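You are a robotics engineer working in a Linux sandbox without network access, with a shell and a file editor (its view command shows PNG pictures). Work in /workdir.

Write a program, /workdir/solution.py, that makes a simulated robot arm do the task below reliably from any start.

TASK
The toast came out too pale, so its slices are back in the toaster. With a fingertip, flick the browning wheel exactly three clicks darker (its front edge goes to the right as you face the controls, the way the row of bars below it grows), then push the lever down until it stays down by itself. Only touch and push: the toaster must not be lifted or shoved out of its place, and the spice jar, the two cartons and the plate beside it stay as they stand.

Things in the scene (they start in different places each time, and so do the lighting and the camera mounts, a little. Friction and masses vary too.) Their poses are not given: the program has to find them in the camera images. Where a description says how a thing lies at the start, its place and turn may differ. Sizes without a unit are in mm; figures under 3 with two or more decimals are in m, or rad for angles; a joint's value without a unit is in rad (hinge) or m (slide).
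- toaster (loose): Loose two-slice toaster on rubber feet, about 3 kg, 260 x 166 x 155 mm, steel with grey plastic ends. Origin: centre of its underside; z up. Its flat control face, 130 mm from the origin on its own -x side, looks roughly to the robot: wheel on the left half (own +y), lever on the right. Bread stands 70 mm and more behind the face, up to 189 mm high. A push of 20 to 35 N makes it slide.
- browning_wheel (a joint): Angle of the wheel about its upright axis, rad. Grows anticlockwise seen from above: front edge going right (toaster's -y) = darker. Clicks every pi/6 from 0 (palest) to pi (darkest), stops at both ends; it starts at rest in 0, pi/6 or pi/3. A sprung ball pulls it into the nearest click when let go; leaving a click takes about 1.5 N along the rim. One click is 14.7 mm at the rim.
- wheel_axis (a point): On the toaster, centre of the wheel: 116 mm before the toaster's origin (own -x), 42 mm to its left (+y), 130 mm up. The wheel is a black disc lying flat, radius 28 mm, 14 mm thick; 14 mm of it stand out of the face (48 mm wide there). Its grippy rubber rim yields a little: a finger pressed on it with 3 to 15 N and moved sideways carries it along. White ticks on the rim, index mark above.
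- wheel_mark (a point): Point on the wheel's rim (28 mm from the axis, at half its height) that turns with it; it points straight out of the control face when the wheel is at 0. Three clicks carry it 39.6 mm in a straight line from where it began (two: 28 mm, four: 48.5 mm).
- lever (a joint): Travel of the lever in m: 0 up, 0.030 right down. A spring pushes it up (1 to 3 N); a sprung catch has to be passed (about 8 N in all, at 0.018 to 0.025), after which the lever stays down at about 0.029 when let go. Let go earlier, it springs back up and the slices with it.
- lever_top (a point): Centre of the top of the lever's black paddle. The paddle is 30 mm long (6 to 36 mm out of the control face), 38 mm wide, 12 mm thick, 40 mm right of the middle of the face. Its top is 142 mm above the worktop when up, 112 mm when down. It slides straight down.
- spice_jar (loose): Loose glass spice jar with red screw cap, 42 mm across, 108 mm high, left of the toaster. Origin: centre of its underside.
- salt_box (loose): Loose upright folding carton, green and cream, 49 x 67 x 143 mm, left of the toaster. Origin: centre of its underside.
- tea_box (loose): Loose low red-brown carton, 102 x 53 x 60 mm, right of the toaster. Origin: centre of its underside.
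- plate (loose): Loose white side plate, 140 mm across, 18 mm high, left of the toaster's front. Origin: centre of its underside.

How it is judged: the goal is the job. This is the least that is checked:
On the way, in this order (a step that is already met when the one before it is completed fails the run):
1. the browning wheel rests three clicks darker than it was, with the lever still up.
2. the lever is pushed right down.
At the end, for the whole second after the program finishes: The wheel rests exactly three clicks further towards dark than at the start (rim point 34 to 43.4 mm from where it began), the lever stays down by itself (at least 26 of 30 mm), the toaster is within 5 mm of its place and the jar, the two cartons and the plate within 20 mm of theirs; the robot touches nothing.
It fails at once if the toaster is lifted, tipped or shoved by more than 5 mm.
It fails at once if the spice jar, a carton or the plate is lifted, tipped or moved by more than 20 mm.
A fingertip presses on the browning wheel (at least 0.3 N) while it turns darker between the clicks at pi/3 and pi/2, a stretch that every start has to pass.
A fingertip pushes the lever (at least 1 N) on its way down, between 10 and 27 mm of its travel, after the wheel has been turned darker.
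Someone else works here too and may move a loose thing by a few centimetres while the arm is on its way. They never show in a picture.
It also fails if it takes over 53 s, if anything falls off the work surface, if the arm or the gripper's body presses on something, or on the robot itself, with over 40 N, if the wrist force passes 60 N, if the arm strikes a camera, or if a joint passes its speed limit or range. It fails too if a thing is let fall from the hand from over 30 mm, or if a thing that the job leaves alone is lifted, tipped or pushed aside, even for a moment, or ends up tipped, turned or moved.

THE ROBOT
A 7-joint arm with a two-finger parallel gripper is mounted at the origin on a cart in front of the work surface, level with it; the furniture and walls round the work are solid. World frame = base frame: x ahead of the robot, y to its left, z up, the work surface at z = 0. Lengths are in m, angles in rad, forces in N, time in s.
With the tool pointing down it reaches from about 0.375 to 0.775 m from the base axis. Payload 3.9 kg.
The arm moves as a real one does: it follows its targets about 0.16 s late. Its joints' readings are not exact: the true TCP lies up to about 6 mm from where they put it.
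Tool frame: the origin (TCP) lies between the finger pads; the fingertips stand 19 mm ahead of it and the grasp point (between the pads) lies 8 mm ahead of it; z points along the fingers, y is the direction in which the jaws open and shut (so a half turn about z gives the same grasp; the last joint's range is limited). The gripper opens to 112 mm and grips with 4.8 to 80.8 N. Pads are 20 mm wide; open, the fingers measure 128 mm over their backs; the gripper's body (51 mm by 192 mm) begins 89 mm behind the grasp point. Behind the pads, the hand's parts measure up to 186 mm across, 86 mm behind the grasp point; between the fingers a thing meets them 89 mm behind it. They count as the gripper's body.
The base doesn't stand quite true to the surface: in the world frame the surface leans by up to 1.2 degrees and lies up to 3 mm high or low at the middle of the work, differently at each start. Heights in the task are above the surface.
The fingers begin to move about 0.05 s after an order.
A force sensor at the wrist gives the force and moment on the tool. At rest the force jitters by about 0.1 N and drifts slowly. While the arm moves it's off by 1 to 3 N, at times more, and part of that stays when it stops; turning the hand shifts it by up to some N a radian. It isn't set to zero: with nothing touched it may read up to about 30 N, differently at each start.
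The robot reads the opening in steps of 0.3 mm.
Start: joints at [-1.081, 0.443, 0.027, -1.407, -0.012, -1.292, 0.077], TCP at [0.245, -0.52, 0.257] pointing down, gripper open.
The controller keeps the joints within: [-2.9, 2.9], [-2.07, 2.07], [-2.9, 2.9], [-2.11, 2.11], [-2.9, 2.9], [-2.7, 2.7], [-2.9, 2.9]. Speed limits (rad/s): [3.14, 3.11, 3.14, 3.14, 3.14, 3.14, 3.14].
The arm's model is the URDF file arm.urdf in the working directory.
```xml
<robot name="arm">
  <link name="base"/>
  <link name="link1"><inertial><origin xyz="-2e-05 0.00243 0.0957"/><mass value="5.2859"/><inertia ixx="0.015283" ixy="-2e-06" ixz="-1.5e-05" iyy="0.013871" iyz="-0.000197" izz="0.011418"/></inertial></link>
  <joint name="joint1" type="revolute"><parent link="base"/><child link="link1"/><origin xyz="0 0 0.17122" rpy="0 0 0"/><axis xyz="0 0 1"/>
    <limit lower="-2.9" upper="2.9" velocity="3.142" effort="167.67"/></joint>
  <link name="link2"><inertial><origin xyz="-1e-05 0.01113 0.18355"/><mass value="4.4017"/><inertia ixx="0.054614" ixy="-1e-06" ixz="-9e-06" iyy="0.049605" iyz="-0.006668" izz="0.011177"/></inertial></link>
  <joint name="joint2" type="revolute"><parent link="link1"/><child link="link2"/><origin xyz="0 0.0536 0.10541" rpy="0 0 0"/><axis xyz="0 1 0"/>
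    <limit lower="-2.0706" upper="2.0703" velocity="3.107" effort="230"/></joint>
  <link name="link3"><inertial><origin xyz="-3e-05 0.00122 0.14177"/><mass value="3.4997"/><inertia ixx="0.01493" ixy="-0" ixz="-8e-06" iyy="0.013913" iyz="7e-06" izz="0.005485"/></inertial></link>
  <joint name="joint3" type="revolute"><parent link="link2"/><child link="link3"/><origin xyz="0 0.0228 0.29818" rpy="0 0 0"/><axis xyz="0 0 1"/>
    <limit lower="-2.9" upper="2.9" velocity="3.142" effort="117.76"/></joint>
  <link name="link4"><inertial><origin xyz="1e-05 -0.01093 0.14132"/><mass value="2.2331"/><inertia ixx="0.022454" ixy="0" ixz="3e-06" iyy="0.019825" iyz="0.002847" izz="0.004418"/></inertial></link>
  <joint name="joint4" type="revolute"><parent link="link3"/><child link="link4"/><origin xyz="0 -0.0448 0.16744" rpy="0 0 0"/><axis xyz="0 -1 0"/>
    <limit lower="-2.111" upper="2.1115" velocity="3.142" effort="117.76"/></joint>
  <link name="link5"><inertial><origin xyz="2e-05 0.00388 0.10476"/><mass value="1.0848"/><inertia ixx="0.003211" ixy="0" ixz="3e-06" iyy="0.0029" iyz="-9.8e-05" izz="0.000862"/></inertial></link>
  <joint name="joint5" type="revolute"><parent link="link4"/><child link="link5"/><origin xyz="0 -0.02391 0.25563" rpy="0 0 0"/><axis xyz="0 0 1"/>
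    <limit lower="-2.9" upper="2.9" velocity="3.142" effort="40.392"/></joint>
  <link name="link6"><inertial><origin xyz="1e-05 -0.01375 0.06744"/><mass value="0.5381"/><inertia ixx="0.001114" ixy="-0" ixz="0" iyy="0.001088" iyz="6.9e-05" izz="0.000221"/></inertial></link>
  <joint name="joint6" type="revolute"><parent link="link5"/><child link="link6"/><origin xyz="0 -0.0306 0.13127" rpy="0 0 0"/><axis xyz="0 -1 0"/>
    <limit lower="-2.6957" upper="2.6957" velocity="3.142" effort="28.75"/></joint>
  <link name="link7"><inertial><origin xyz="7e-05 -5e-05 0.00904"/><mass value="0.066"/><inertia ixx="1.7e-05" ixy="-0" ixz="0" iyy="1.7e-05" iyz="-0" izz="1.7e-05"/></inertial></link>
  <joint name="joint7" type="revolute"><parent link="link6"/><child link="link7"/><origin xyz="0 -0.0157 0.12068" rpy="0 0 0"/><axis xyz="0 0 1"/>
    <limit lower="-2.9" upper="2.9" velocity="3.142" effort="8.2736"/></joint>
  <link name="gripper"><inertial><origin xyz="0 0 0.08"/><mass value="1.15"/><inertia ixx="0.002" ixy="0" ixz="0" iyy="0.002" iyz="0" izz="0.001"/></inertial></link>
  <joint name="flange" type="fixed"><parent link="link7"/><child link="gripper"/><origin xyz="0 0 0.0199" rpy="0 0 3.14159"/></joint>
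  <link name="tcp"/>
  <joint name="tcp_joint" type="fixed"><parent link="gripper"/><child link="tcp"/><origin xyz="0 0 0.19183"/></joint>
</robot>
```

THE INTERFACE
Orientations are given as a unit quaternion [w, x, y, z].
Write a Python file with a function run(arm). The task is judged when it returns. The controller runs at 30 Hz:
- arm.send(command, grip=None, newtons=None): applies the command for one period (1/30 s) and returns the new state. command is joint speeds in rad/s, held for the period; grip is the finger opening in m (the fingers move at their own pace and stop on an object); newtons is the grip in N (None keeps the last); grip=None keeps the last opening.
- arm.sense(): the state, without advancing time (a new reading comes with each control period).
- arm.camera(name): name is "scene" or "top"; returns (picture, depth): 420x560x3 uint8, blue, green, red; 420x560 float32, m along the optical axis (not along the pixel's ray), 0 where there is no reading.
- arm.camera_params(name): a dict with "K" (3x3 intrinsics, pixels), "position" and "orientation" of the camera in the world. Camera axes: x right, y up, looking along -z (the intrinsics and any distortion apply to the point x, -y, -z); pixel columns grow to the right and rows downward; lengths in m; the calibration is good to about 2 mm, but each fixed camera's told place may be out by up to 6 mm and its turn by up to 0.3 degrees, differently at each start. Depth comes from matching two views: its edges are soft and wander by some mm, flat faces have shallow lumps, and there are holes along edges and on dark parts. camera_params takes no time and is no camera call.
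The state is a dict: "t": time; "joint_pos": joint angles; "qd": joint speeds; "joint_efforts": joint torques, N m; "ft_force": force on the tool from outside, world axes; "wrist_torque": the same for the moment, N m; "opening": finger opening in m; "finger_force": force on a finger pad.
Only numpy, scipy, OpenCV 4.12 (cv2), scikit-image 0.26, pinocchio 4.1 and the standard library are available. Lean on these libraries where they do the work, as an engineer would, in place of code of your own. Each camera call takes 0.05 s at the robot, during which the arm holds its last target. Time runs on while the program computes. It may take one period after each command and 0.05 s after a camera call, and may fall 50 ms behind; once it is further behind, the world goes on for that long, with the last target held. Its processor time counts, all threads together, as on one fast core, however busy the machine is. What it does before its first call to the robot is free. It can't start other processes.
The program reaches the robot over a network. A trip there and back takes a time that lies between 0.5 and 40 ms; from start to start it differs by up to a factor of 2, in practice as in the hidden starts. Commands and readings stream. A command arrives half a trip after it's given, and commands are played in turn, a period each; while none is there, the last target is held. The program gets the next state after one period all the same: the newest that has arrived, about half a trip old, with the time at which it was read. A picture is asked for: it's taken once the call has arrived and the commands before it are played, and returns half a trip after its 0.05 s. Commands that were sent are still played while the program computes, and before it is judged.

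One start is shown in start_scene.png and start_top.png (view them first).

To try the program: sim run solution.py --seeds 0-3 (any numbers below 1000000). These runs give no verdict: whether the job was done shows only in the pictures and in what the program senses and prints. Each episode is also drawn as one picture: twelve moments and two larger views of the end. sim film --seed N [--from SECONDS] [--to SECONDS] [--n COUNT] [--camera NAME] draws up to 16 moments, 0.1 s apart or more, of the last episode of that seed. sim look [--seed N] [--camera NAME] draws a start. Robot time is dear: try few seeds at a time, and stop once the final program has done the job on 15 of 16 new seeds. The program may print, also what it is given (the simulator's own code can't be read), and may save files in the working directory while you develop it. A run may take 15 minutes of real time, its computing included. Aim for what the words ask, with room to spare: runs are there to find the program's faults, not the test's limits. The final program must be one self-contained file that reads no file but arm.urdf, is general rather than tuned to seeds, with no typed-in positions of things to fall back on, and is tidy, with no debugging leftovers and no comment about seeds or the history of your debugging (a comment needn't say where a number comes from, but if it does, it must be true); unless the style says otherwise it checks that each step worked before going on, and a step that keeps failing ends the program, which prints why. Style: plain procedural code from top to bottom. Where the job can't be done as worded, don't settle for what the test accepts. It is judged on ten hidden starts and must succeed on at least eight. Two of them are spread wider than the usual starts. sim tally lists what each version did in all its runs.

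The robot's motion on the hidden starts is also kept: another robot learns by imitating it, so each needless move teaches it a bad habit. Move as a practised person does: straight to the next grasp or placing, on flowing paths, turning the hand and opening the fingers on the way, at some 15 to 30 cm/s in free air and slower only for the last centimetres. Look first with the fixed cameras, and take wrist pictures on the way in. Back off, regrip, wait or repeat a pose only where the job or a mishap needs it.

View /workdir/start_scene.png

View /workdir/start_top.png

```bash
cd /workdir; ls -la; sim --help; sim run --help; sim film --help; sim look --help; diff <(cat arm.urdf) /dev/null | head -80; nproc
```

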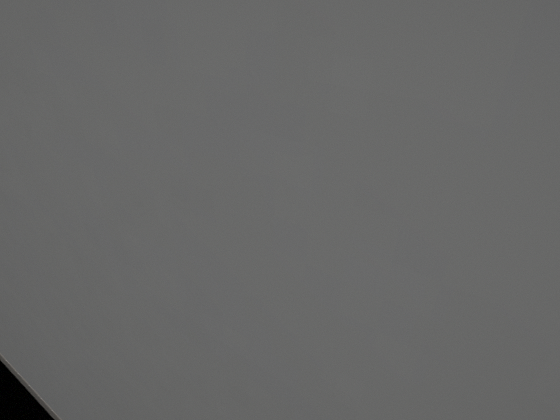

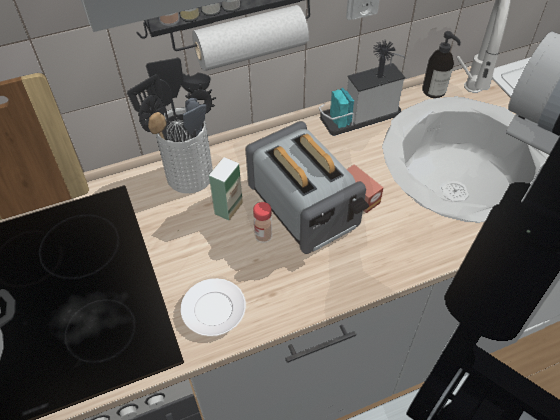

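```text
total 612
drwxr-xr-x  3 agent agent   4096 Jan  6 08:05 .
drwxr-xr-x 23 root  root    4096 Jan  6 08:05 ..
-rw-r--r--  1 agent agent   3468 Jan  1  1970 arm.urdf
drwxr-xr-x  2 agent agent   4096 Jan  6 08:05 pics
-rw-r--r--  1 agent agent 252880 Jan  1  1970 start_scene.png
-rw-r--r--  1 agent agent 354535 Jan  1  1970 start_top.png
usage: sim [-h] {run,look,film,tally} ...

positional arguments:
  {run,look,film,tally}

options:
  -h, --help            show this help message and exit
usage: sim run [-h] [--seeds SEEDS] [--film] program

positional arguments:
  program

options:
  -h, --help     show this help message and exit
  --seeds SEEDS
  --film
usage: sim film [-h] [--seed SEED] [--from START] [--to STOP] [--n N]
                [--camera CAMERA]

options:
  -h, --help       show this help message and exit
  --seed SEED
  --from START
  --to STOP
  --n N
  --camera CAMERA
usage: sim look [-h] [--seed SEED] [--camera CAMERA]

options:
  -h, --help       show this help message and exit
  --seed SEED
  --camera CAMERA
1,28d0
< <robot name="arm">
<   <link name="base"/>
<   <link name="link1"><inertial><origin xyz="-2e-05 0.00243 0.0957"/><mass value="5.2859"/><inertia ixx="0.015283" ixy="-2e-06" ixz="-1.5e-05" iyy="0.013871" iyz="-0.000197" izz="0.011418"/></inertial></link>
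<   <joint name="joint1" type="revolute"><parent link="base"/><child link="link1"/><origin xyz="0 0 0.17122" rpy="0 0 0"/><axis xyz="0 0 1"/>
<     <limit lower="-2.9" upper="2.9" velocity="3.142" effort="167.67"/></joint>
<   <link name="link2"><inertial><origin xyz="-1e-05 0.01113 0.18355"/><mass value="4.4017"/><inertia ixx="0.054614" ixy="-1e-06" ixz="-9e-06" iyy="0.049605" iyz="-0.006668" izz="0.011177"/></inertial></link>
<   <joint name="joint2" type="revolute"><parent link="link1"/><child link="link2"/><origin xyz="0 0.0536 0.10541" rpy="0 0 0"/><axis xyz="0 1 0"/>
<     <limit lower="-2.0706" upper="2.0703" velocity="3.107" effort="230"/></joint>
<   <link name="link3"><inertial><origin xyz="-3e-05 0.00122 0.14177"/><mass value="3.4997"/><inertia ixx="0.01493" ixy="-0" ixz="-8e-06" iyy="0.013913" iyz="7e-06" izz="0.005485"/></inertial></link>
<   <joint name="joint3" type="revolute"><parent link="link2"/><child link="link3"/><origin xyz="0 0.0228 0.29818" rpy="0 0 0"/><axis xyz="0 0 1"/>
<     <limit lower="-2.9" upper="2.9" velocity="3.142" effort="117.76"/></joint>
<   <link name="link4"><inertial><origin xyz="1e-05 -0.01093 0.14132"/><mass value="2.2331"/><inertia ixx="0.022454" ixy="0" ixz="3e-06" iyy="0.019825" iyz="0.002847" izz="0.004418"/></inertial></link>
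<   <joint name="joint4" type="revolute"><parent link="link3"/><child link="link4"/><origin xyz="0 -0.0448 0.16744" rpy="0 0 0"/><axis xyz="0 -1 0"/>
<     <limit lower="-2.111" upper="2.1115" velocity="3.142" effort="117.76"/></joint>
<   <link name="link5"><inertial><origin xyz="2e-05 0.00388 0.10476"/><mass value="1.0848"/><inertia ixx="0.003211" ixy="0" ixz="3e-06" iyy="0.0029" iyz="-9.8e-05" izz="0.000862"/></inertial></link>
<   <joint name="joint5" type="revolute"><parent link="link4"/><child link="link5"/><origin xyz="0 -0.02391 0.25563" rpy="0 0 0"/><axis xyz="0 0 1"/>
<     <limit lower="-2.9" upper="2.9" velocity="3.142" effort="40.392"/></joint>
<   <link name="link6"><inertial><origin xyz="1e-05 -0.01375 0.06744"/><mass value="0.5381"/><inertia ixx="0.001114" ixy="-0" ixz="0" iyy="0.001088" iyz="6.9e-05" izz="0.000221"/></inertial></link>
<   <joint name="joint6" type="revolute"><parent link="link5"/><child link="link6"/><origin xyz="0 -0.0306 0.13127" rpy="0 0 0"/><axis xyz="0 -1 0"/>
<     <limit lower="-2.6957" upper="2.6957" velocity="3.142" effort="28.75"/></joint>
<   <link name="link7"><inertial><origin xyz="7e-05 -5e-05 0.00904"/><mass value="0.066"/><inertia ixx="1.7e-05" ixy="-0" ixz="0" iyy="1.7e-05" iyz="-0" izz="1.7e-05"/></inertial></link>
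<   <joint name="joint7" type="revolute"><parent link="link6"/><child link="link7"/><origin xyz="0 -0.0157 0.12068" rpy="0 0 0"/><axis xyz="0 0 1"/>
<     <limit lower="-2.9" upper="2.9" velocity="3.142" effort="8.2736"/></joint>
<   <link name="gripper"><inertial><origin xyz="0 0 0.08"/><mass value="1.15"/><inertia ixx="0.002" ixy="0" ixz="0" iyy="0.002" iyz="0" izz="0.001"/></inertial></link>
<   <joint name="flange" type="fixed"><parent link="link7"/><child link="gripper"/><origin xyz="0 0 0.0199" rpy="0 0 3.14159"/></joint>
<   <link name="tcp"/>
<   <joint name="tcp_joint" type="fixed"><parent link="gripper"/><child link="tcp"/><origin xyz="0 0 0.19183"/></joint>
< </robot>
\ No newline at end of file
4
```

```bash
cd /workdir; mkdir -p data; cat > grab.py <<'E'
import numpy as np, pickle, time, os
def run(arm):
    s=arm.sense()
    d={'s':s}
    for n in ('scene','top'):
        d[n]=[arm.camera(n) for _ in range(3)]
        d[n+'_p']=arm.camera_params(n)
        print(n,d[n+'_p'])
    print(s)
    k=len(os.listdir('data'))
    pickle.dump(d,open(f'data/g{k}.pkl','wb'))
E
sim run grab.py --seeds 0-2; ls data pics; sim look --seed 1
```

```text
seed 0: ran (1.62 s)
  peaks (forces smoothed over 0.04 s; joint_speed as a share of its limit): {'wrist_N': 0.15, 'joint_speed': 0.0}
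  printed:
    scene {'K': array([[380.83584994,   0.        , 279.19121416],
           [  0.        , 380.83584994, 212.70725946],
           [  0.        ,   0.        ,   1.        ]]), 'position': array([1.27935246, 0.48672414, 0.61763902]), 'orientation': array([0.42225909, 0.23345134, 0.4301461 , 0.76300201])}
    top {'K': array([[594.01405809,   0.        , 282.71925135],
           [  0.        , 594.01405809, 212.69033967],
           [  0.        ,   0.        ,   1.        ]]), 'position': array([-0.1340293 ,  0.39882796,  1.14310148]), 'orientation': array([-0.50986728, -0.17950093,  0.27453019,  0.79526596])}
    {'t': 0.0, 'joint_pos': array([-1.08109637,  0.4435175 ,  0.02749563, -1.40801775, -0.0120984 ,
           -1.29160839,  0.07700707]), 'qd': array([-0.0013429 , -0.00047867, -0.00099209, -0.0001383 ,  0.00048996,
            0.00221437,  0.00021691]), 'joint_efforts': array([-2.21576269e-01, -4.07390425e+01, -1.57006977e+00,  1.78188689e+01,
           -7.33918766e-01, -4.76941774e-03,  9.81084549e-03]), 'ft_force': array([ 2.33579835,  4.37117591, -7.31417751]), 'wrist_torque': array([ 0.13397867, -0.0127777 ,  0.03371524]), 'finger_force': 0.0, 'opening': 0.111969}
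seed 1: ran (1.61 s)
  peaks (forces smoothed over 0.04 s; joint_speed as a share of its limit): {'wrist_N': 0.14, 'joint_speed': 0.0}
  printed:
    scene {'K': array([[380.83584994,   0.        , 279.19121416],
           [  0.        , 380.83584994, 212.70725946],
           [  0.        ,   0.        ,   1.        ]]), 'position': array([1.30536038, 0.51262506, 0.60075992]), 'orientation': array([0.41081514, 0.2328585 , 0.4263356 , 0.77152174])}
    top {'K': array([[594.01405809,   0.        , 282.71925135],
           [  0.        , 594.01405809, 212.69033967],
           [  0.        ,   0.        ,   1.        ]]), 'position': array([-0.11581186,  0.40208366,  1.14326819]), 'orientation': array([-0.49353413, -0.16651796,  0.26788463,  0.81051444])}
    {'t': 0.0, 'joint_pos': array([-1.08111613,  0.44352395,  0.02747324, -1.40802262, -0.01210487,
           -1.29159458,  0.0769983 ]), 'qd': array([-9.41100105e-04, -6.17309283e-05,  1.76206071e-03,  9.90749733e-04,
            5.00089177e-04,  1.64173614e-03,  8.87375784e-04]), 'joint_efforts': array([ 4.65590541e-01, -4.08641544e+01, -1.28069683e+00,  1.78113632e+01,
           -6.67735568e-01, -1.06309877e-02,  9.65368916e-03]), 'ft_force': array([ 0.61827689, -4.25146487, -1.88833396]), 'wrist_torque': array([ 0.01120482, -0.00483483,  0.00174307]), 'finger_force': 0.0, 'opening': 0.111969}
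seed 2: ran (1.61 s)
  peaks (forces smoothed over 0.04 s; joint_speed as a share of its limit): {'wrist_N': 0.16, 'joint_speed': 0.0}
  printed:
    scene {'K': array([[380.83584994,   0.        , 279.19121416],
           [  0.        , 380.83584994, 212.70725946],
           [  0.        ,   0.        ,   1.        ]]), 'position': array([1.27228173, 0.4846328 , 0.62675439]), 'orientation': array([0.40849514, 0.2305145 , 0.41662252, 0.77873003])}
    top {'K': array([[594.01405809,   0.        , 282.71925135],
           [  0.        , 594.01405809, 212.69033967],
           [  0.        ,   0.        ,   1.        ]]), 'position': array([-0.15246125,  0.37720059,  1.16201157]), 'orientation': array([-0.49739438, -0.18449197,  0.26477069,  0.80526891])}
    {'t': 0.0, 'joint_pos': array([-1.08108021,  0.44352452,  0.02749586, -1.40801802, -0.0121004 ,
           -1.29159309,  0.07700108]), 'qd': array([ 7.65434741e-04,  4.85290604e-04,  7.28008025e-04, -7.90316951e-04,
            3.70348343e-04, -2.59304628e-05,  1.85225891e-04]), 'joint_efforts': array([-3.78583496e-01, -3.26212268e+01, -1.64808031e+00,  1.78198666e+01,
           -7.44050669e-01, -2.57734624e-03, -1.71259121e-03]), 'ft_force': array([-0.17569861, -1.55076699, -6.2992627 ]), 'wrist_torque': array([ 0.0457801 , -0.08865467,  0.01952082]), 'finger_force': 0.0, 'opening': 0.111969}
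3 run
data:
g0.pkl
g1.pkl
g2.pkl

pics:
picture: /workdir/pics/look_1.png
```

```bash
cd /workdir; cat > view.py <<'E'
import pickle,cv2,numpy as np,sys
rows=[]
for k in range(3):
    d=pickle.load(open(f'data/g{k}.pkl','rb'))
    im,dp=d['top'][0]
    dv=cv2.applyColorMap(np.clip((dp-1.0)/0.7*255,0,255).astype(np.uint8),cv2.COLORMAP_TURBO); dv[dp==0]=0
    rows.append(np.hstack([im,dv,d['scene'][0][0]]))
    print(np.percentile(d['scene'][0][1],[5,50,95]))
cv2.imwrite('v.png',np.vstack(rows))
E
python3 view.py
```

View /workdir/v.png

View /workdir/pics/look_1.png

```text
[0.19110189 0.317542   0.84773999]
[0.17929562 0.29752751 0.80392998]
[0.18187793 0.29638067 0.75685393]
```

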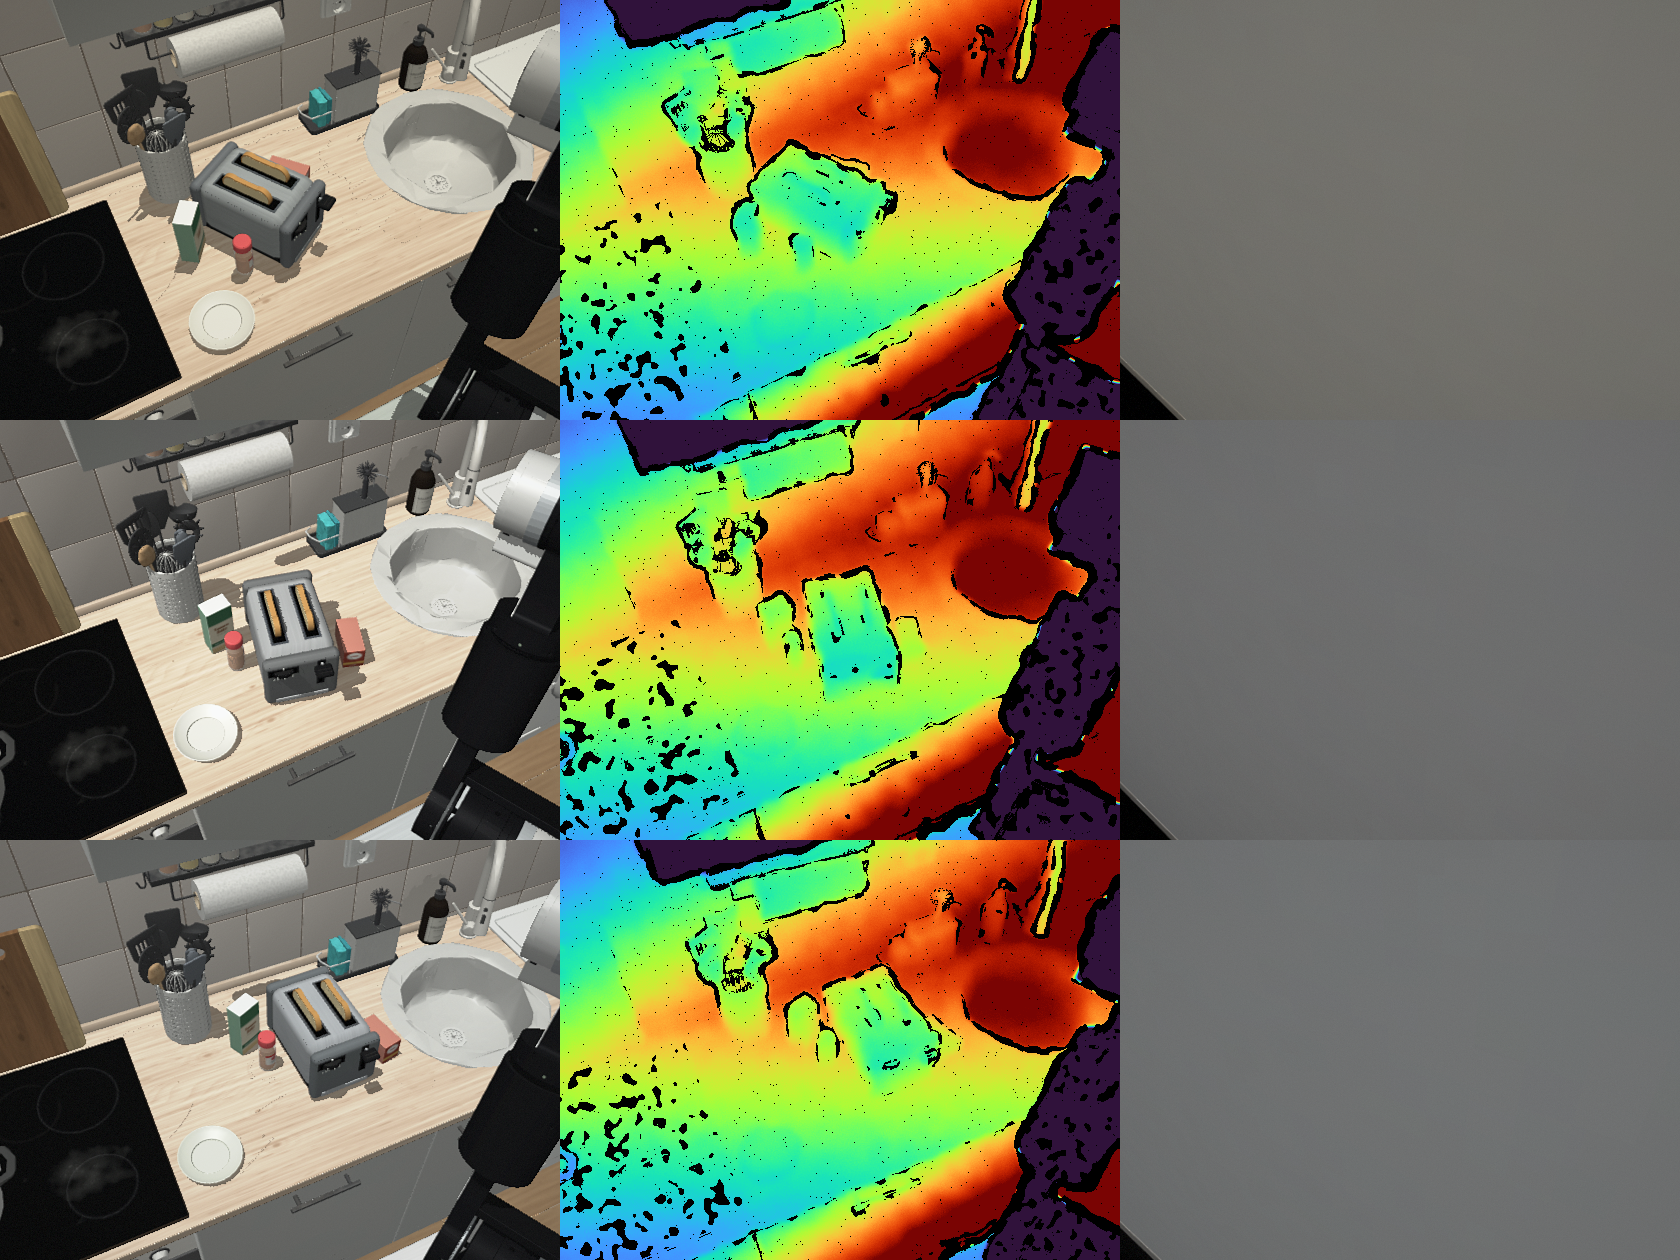

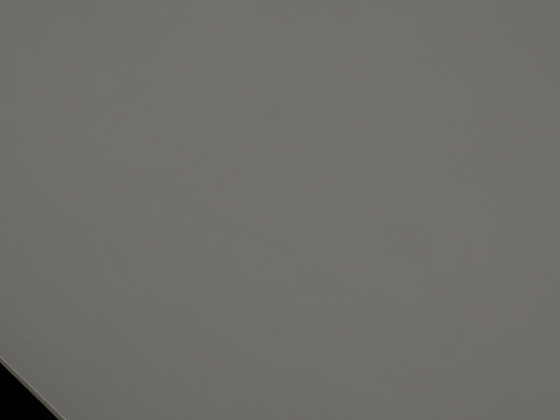

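```bash
cd /workdir; cat > view2.py <<'E'
import pickle,cv2,numpy as np,sys
from scipy.spatial.transform import Rotation as Ro
def cloud(dp,p):
    K=p['K'];w,x,y,z=p['orientation'];R=Ro.from_quat([x,y,z,w]).as_matrix()
    v,u=np.indices(dp.shape)
    c=np.stack([(u-K[0,2])/K[0,0]*dp,-(v-K[1,2])/K[1,1]*dp,-dp],-1)
    return c@R.T+p['position']
if __name__=='__main__':
  rows=[]
  for k,(cu,cv) in enumerate([(270,205),(295,215),(325,195)]):
    d=pickle.load(open(f'data/g{k}.pkl','rb'))
    im,dp=d['top'][0]
    print(d['top_p'].keys(), np.std((d['top'][1][1]-dp)[(dp>0)&(d['top'][1][1]>0)]), np.median(abs(d['top'][1][1]-dp)))
    P=cloud(dp,d['top_p'])
    z=cv2.resize(im[cv-75:cv+75,cu-75:cu+75],None,fx=4,fy=4,interpolation=cv2.INTER_CUBIC)
    H=np.zeros((600,900,3),np.uint8)
    p=P[dp>0];p=p[np.argsort(p[:,2])];p=p[(p[:,2]<0.4)&(p[:,2]>-0.05)]
    col=cv2.applyColorMap(np.clip((p[:,2]+.02)/.22*255,0,255).astype(np.uint8)[:,None],cv2.COLORMAP_TURBO)[:,0]
    for q,c in zip(p,col): cv2.circle(H,(int(450-q[1]*800),int(600-(q[0]-.3)*800)),1,c.tolist(),-1)
    rows.append(np.hstack([z,H]))
  cv2.imwrite('v.png',np.vstack(rows))
E
python3 view2.py; python3 -c "import matplotlib"
```

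View /workdir/v.png

```text
dict_keys(['K', 'position', 'orientation']) 0.007096649 0.0039508343
dict_keys(['K', 'position', 'orientation']) 0.007963697 0.004032135
dict_keys(['K', 'position', 'orientation']) 0.008031914 0.0040126443
Traceback (most recent call last):
  File "<string>", line 1, in <module>
    import matplotlib
ModuleNotFoundError: No module named 'matplotlib'
```

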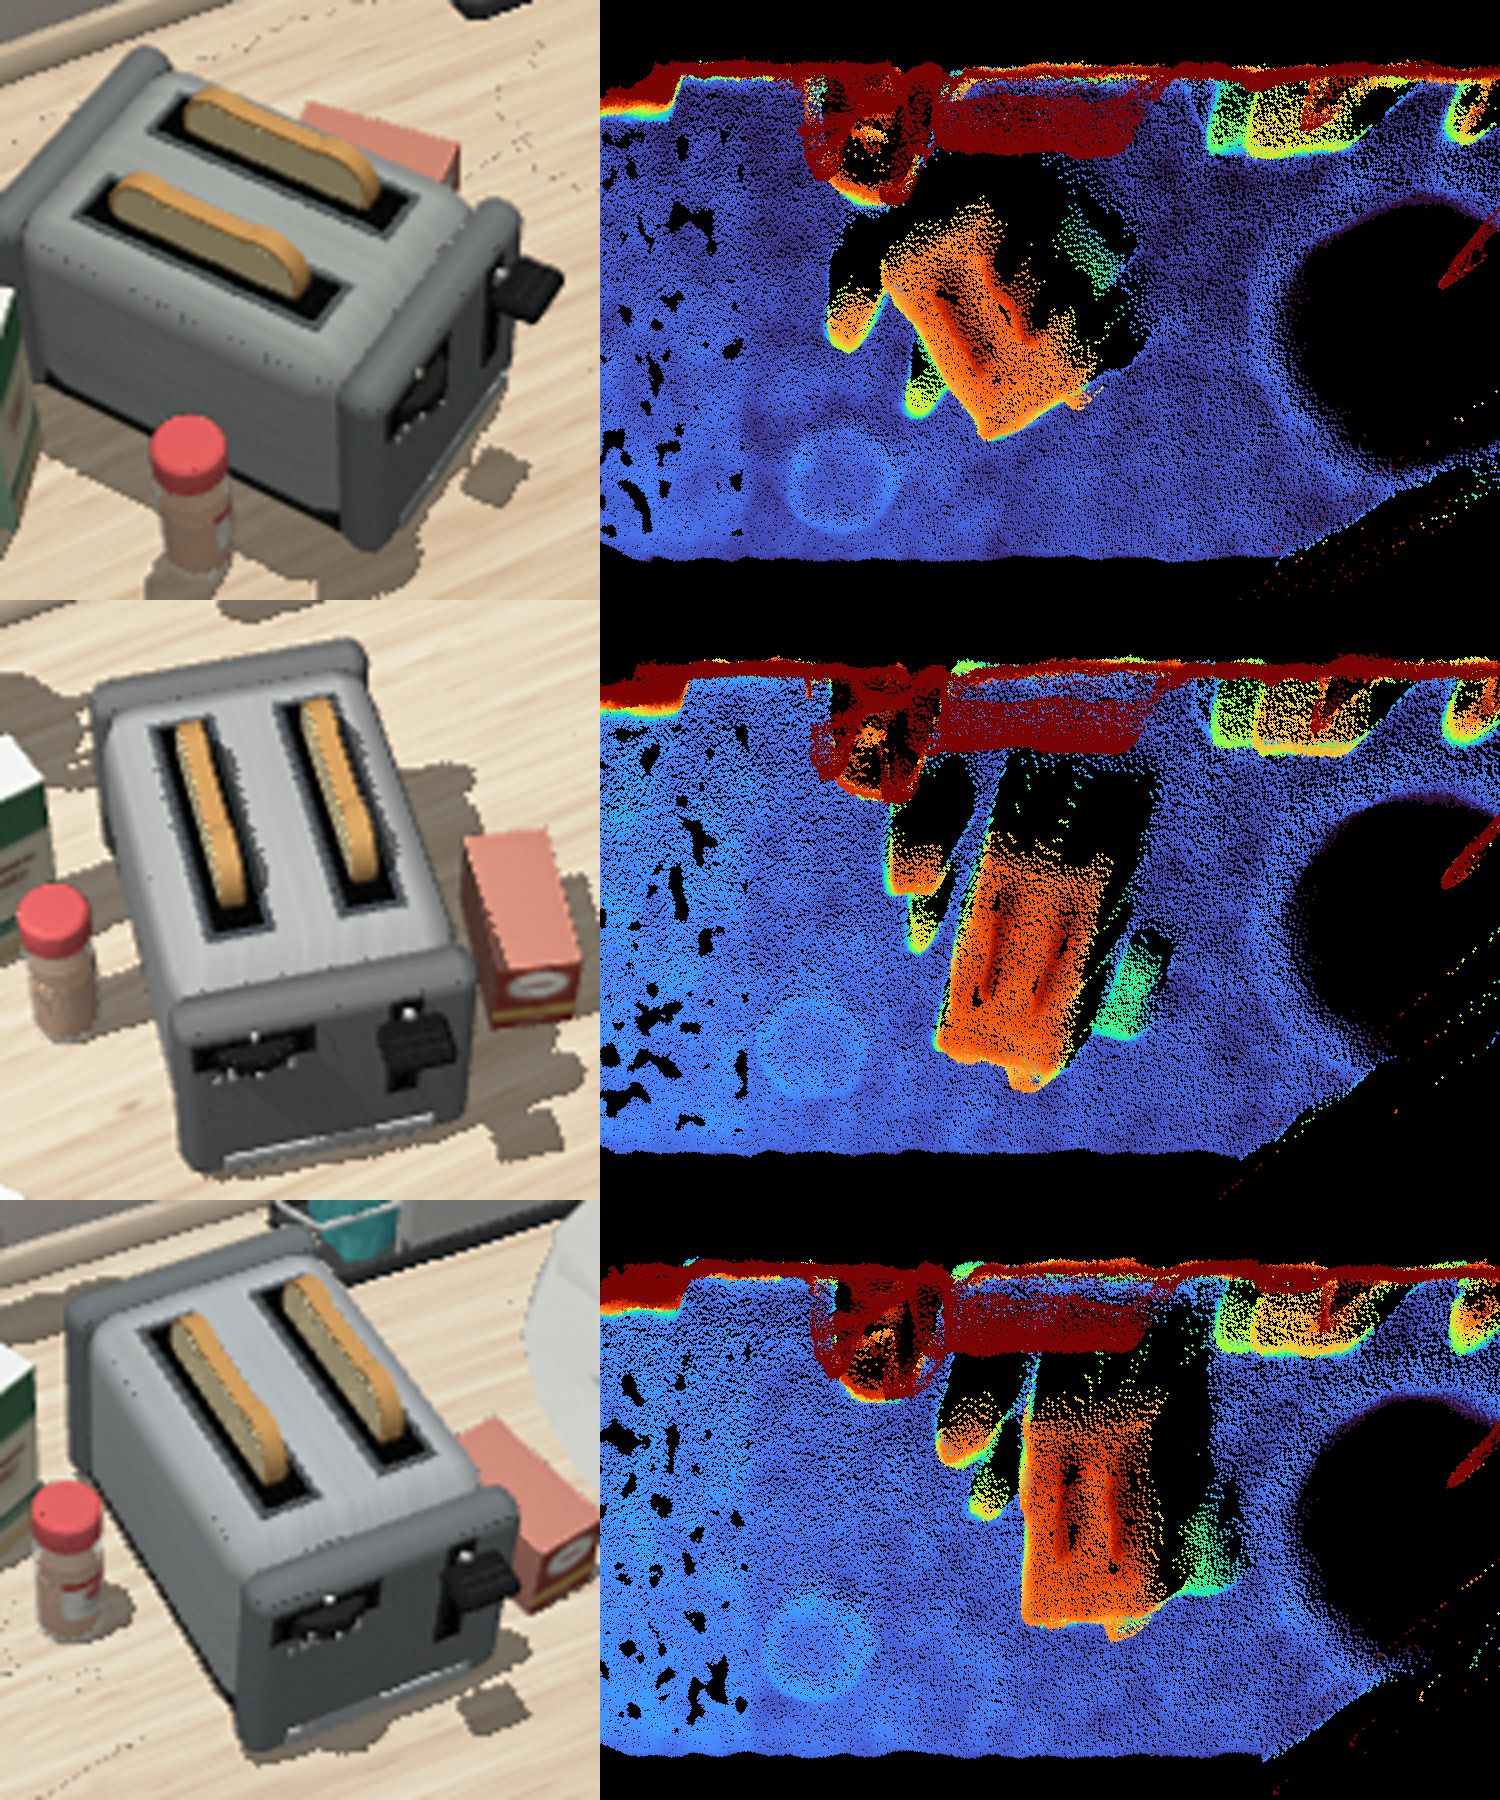

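```bash
cd /workdir; cat > v3.py <<'E'
import pickle,cv2,numpy as np
from view2 import *
def proj(X,p):
    K=p['K'];w,x,y,z=p['orientation'];R=Ro.from_quat([x,y,z,w]).as_matrix()
    c=(X-p['position'])@R
    return np.stack([K[0,2]+K[0,0]*c[...,0]/-c[...,2],K[1,2]+K[1,1]*c[...,1]/c[...,2]],-1)
if __name__=='__main__':
 rows=[]
 for k in range(3):
    d=pickle.load(open(f'data/g{k}.pkl','rb'));p=d['top_p']
    for im,dp in d['top']:
        P=cloud(dp,p)[dp>0]
        m=(P[:,0]>.38)&(P[:,0]<.85)&(abs(P[:,1])<.35)&(abs(P[:,2])<.03)
        Q=P[m];A=np.c_[Q[:,0]-.6,Q[:,1],np.ones(len(Q))];w=np.ones(len(Q),bool)
        for i in range(5):
            c=np.linalg.lstsq(A[w],Q[w,2],rcond=None)[0];r=Q[:,2]-A@c;w=abs(r)<.007
        print(k,np.degrees(c[:2]),c[2],r[w].std())
    h=P[:,2]-np.c_[P[:,0]-.6,P[:,1],np.ones(len(P))]@c
    m=(P[:,0]>.38)&(P[:,0]<.78)&(abs(P[:,1])<.25)&(h>.13)&(h<.2)
    T=P[m];print('top',np.median(h[m]))
    ctr=np.median(T[:,:2],0); yaw=np.radians([31,-14,0][k])
    ex=np.array([np.cos(yaw),np.sin(yaw),0]);ey=np.array([-ex[1],ex[0],0])
    a,b=np.meshgrid(np.arange(200,-200,-.5)*1e-3,np.arange(150,-150,-.5)*1e-3,indexing='ij')
    X=np.r_[ctr,.155]+a[...,None]*ex+b[...,None]*ey
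    uv=proj(X,p).astype(np.float32)
    rows.append(cv2.remap(im,uv[...,0],uv[...,1],cv2.INTER_CUBIC));print(ctr)
 cv2.imwrite('v.png',np.hstack(rows))
E
python3 v3.py
```

View /workdir/v.png

```text
0 [-1.07832621  0.36858631] -0.0037529303484640435 0.003349603259355026
0 [-1.27518738  0.24993638] -0.0037637346314841275 0.0033056792230155
0 [-0.95858579  0.23624593] -0.0033355565594691185 0.0033817305066774395
top 0.15001969001854754
[0.62419232 0.08613682]
1 [0.27397501 0.76883003] 0.00511216281610467 0.0033977868543758035
1 [0.41058593 0.82877093] 0.005374296859803534 0.0033855225552086154
1 [0.55904038 0.81029781] 0.005495959478869895 0.0034019381621635514
top 0.149504641317882
[0.57134877 0.04997466]
2 [0.18383951 0.57173121] 0.006959412862847088 0.0033373199032700547
2 [-0.09457571  0.63243017] 0.006799872545105791 0.0032364199275691573
2 [0.021921   0.59879709] 0.006931036127875319 0.0033092343496282494
top 0.15077851482562185
[ 0.62539907 -0.03085794]
```

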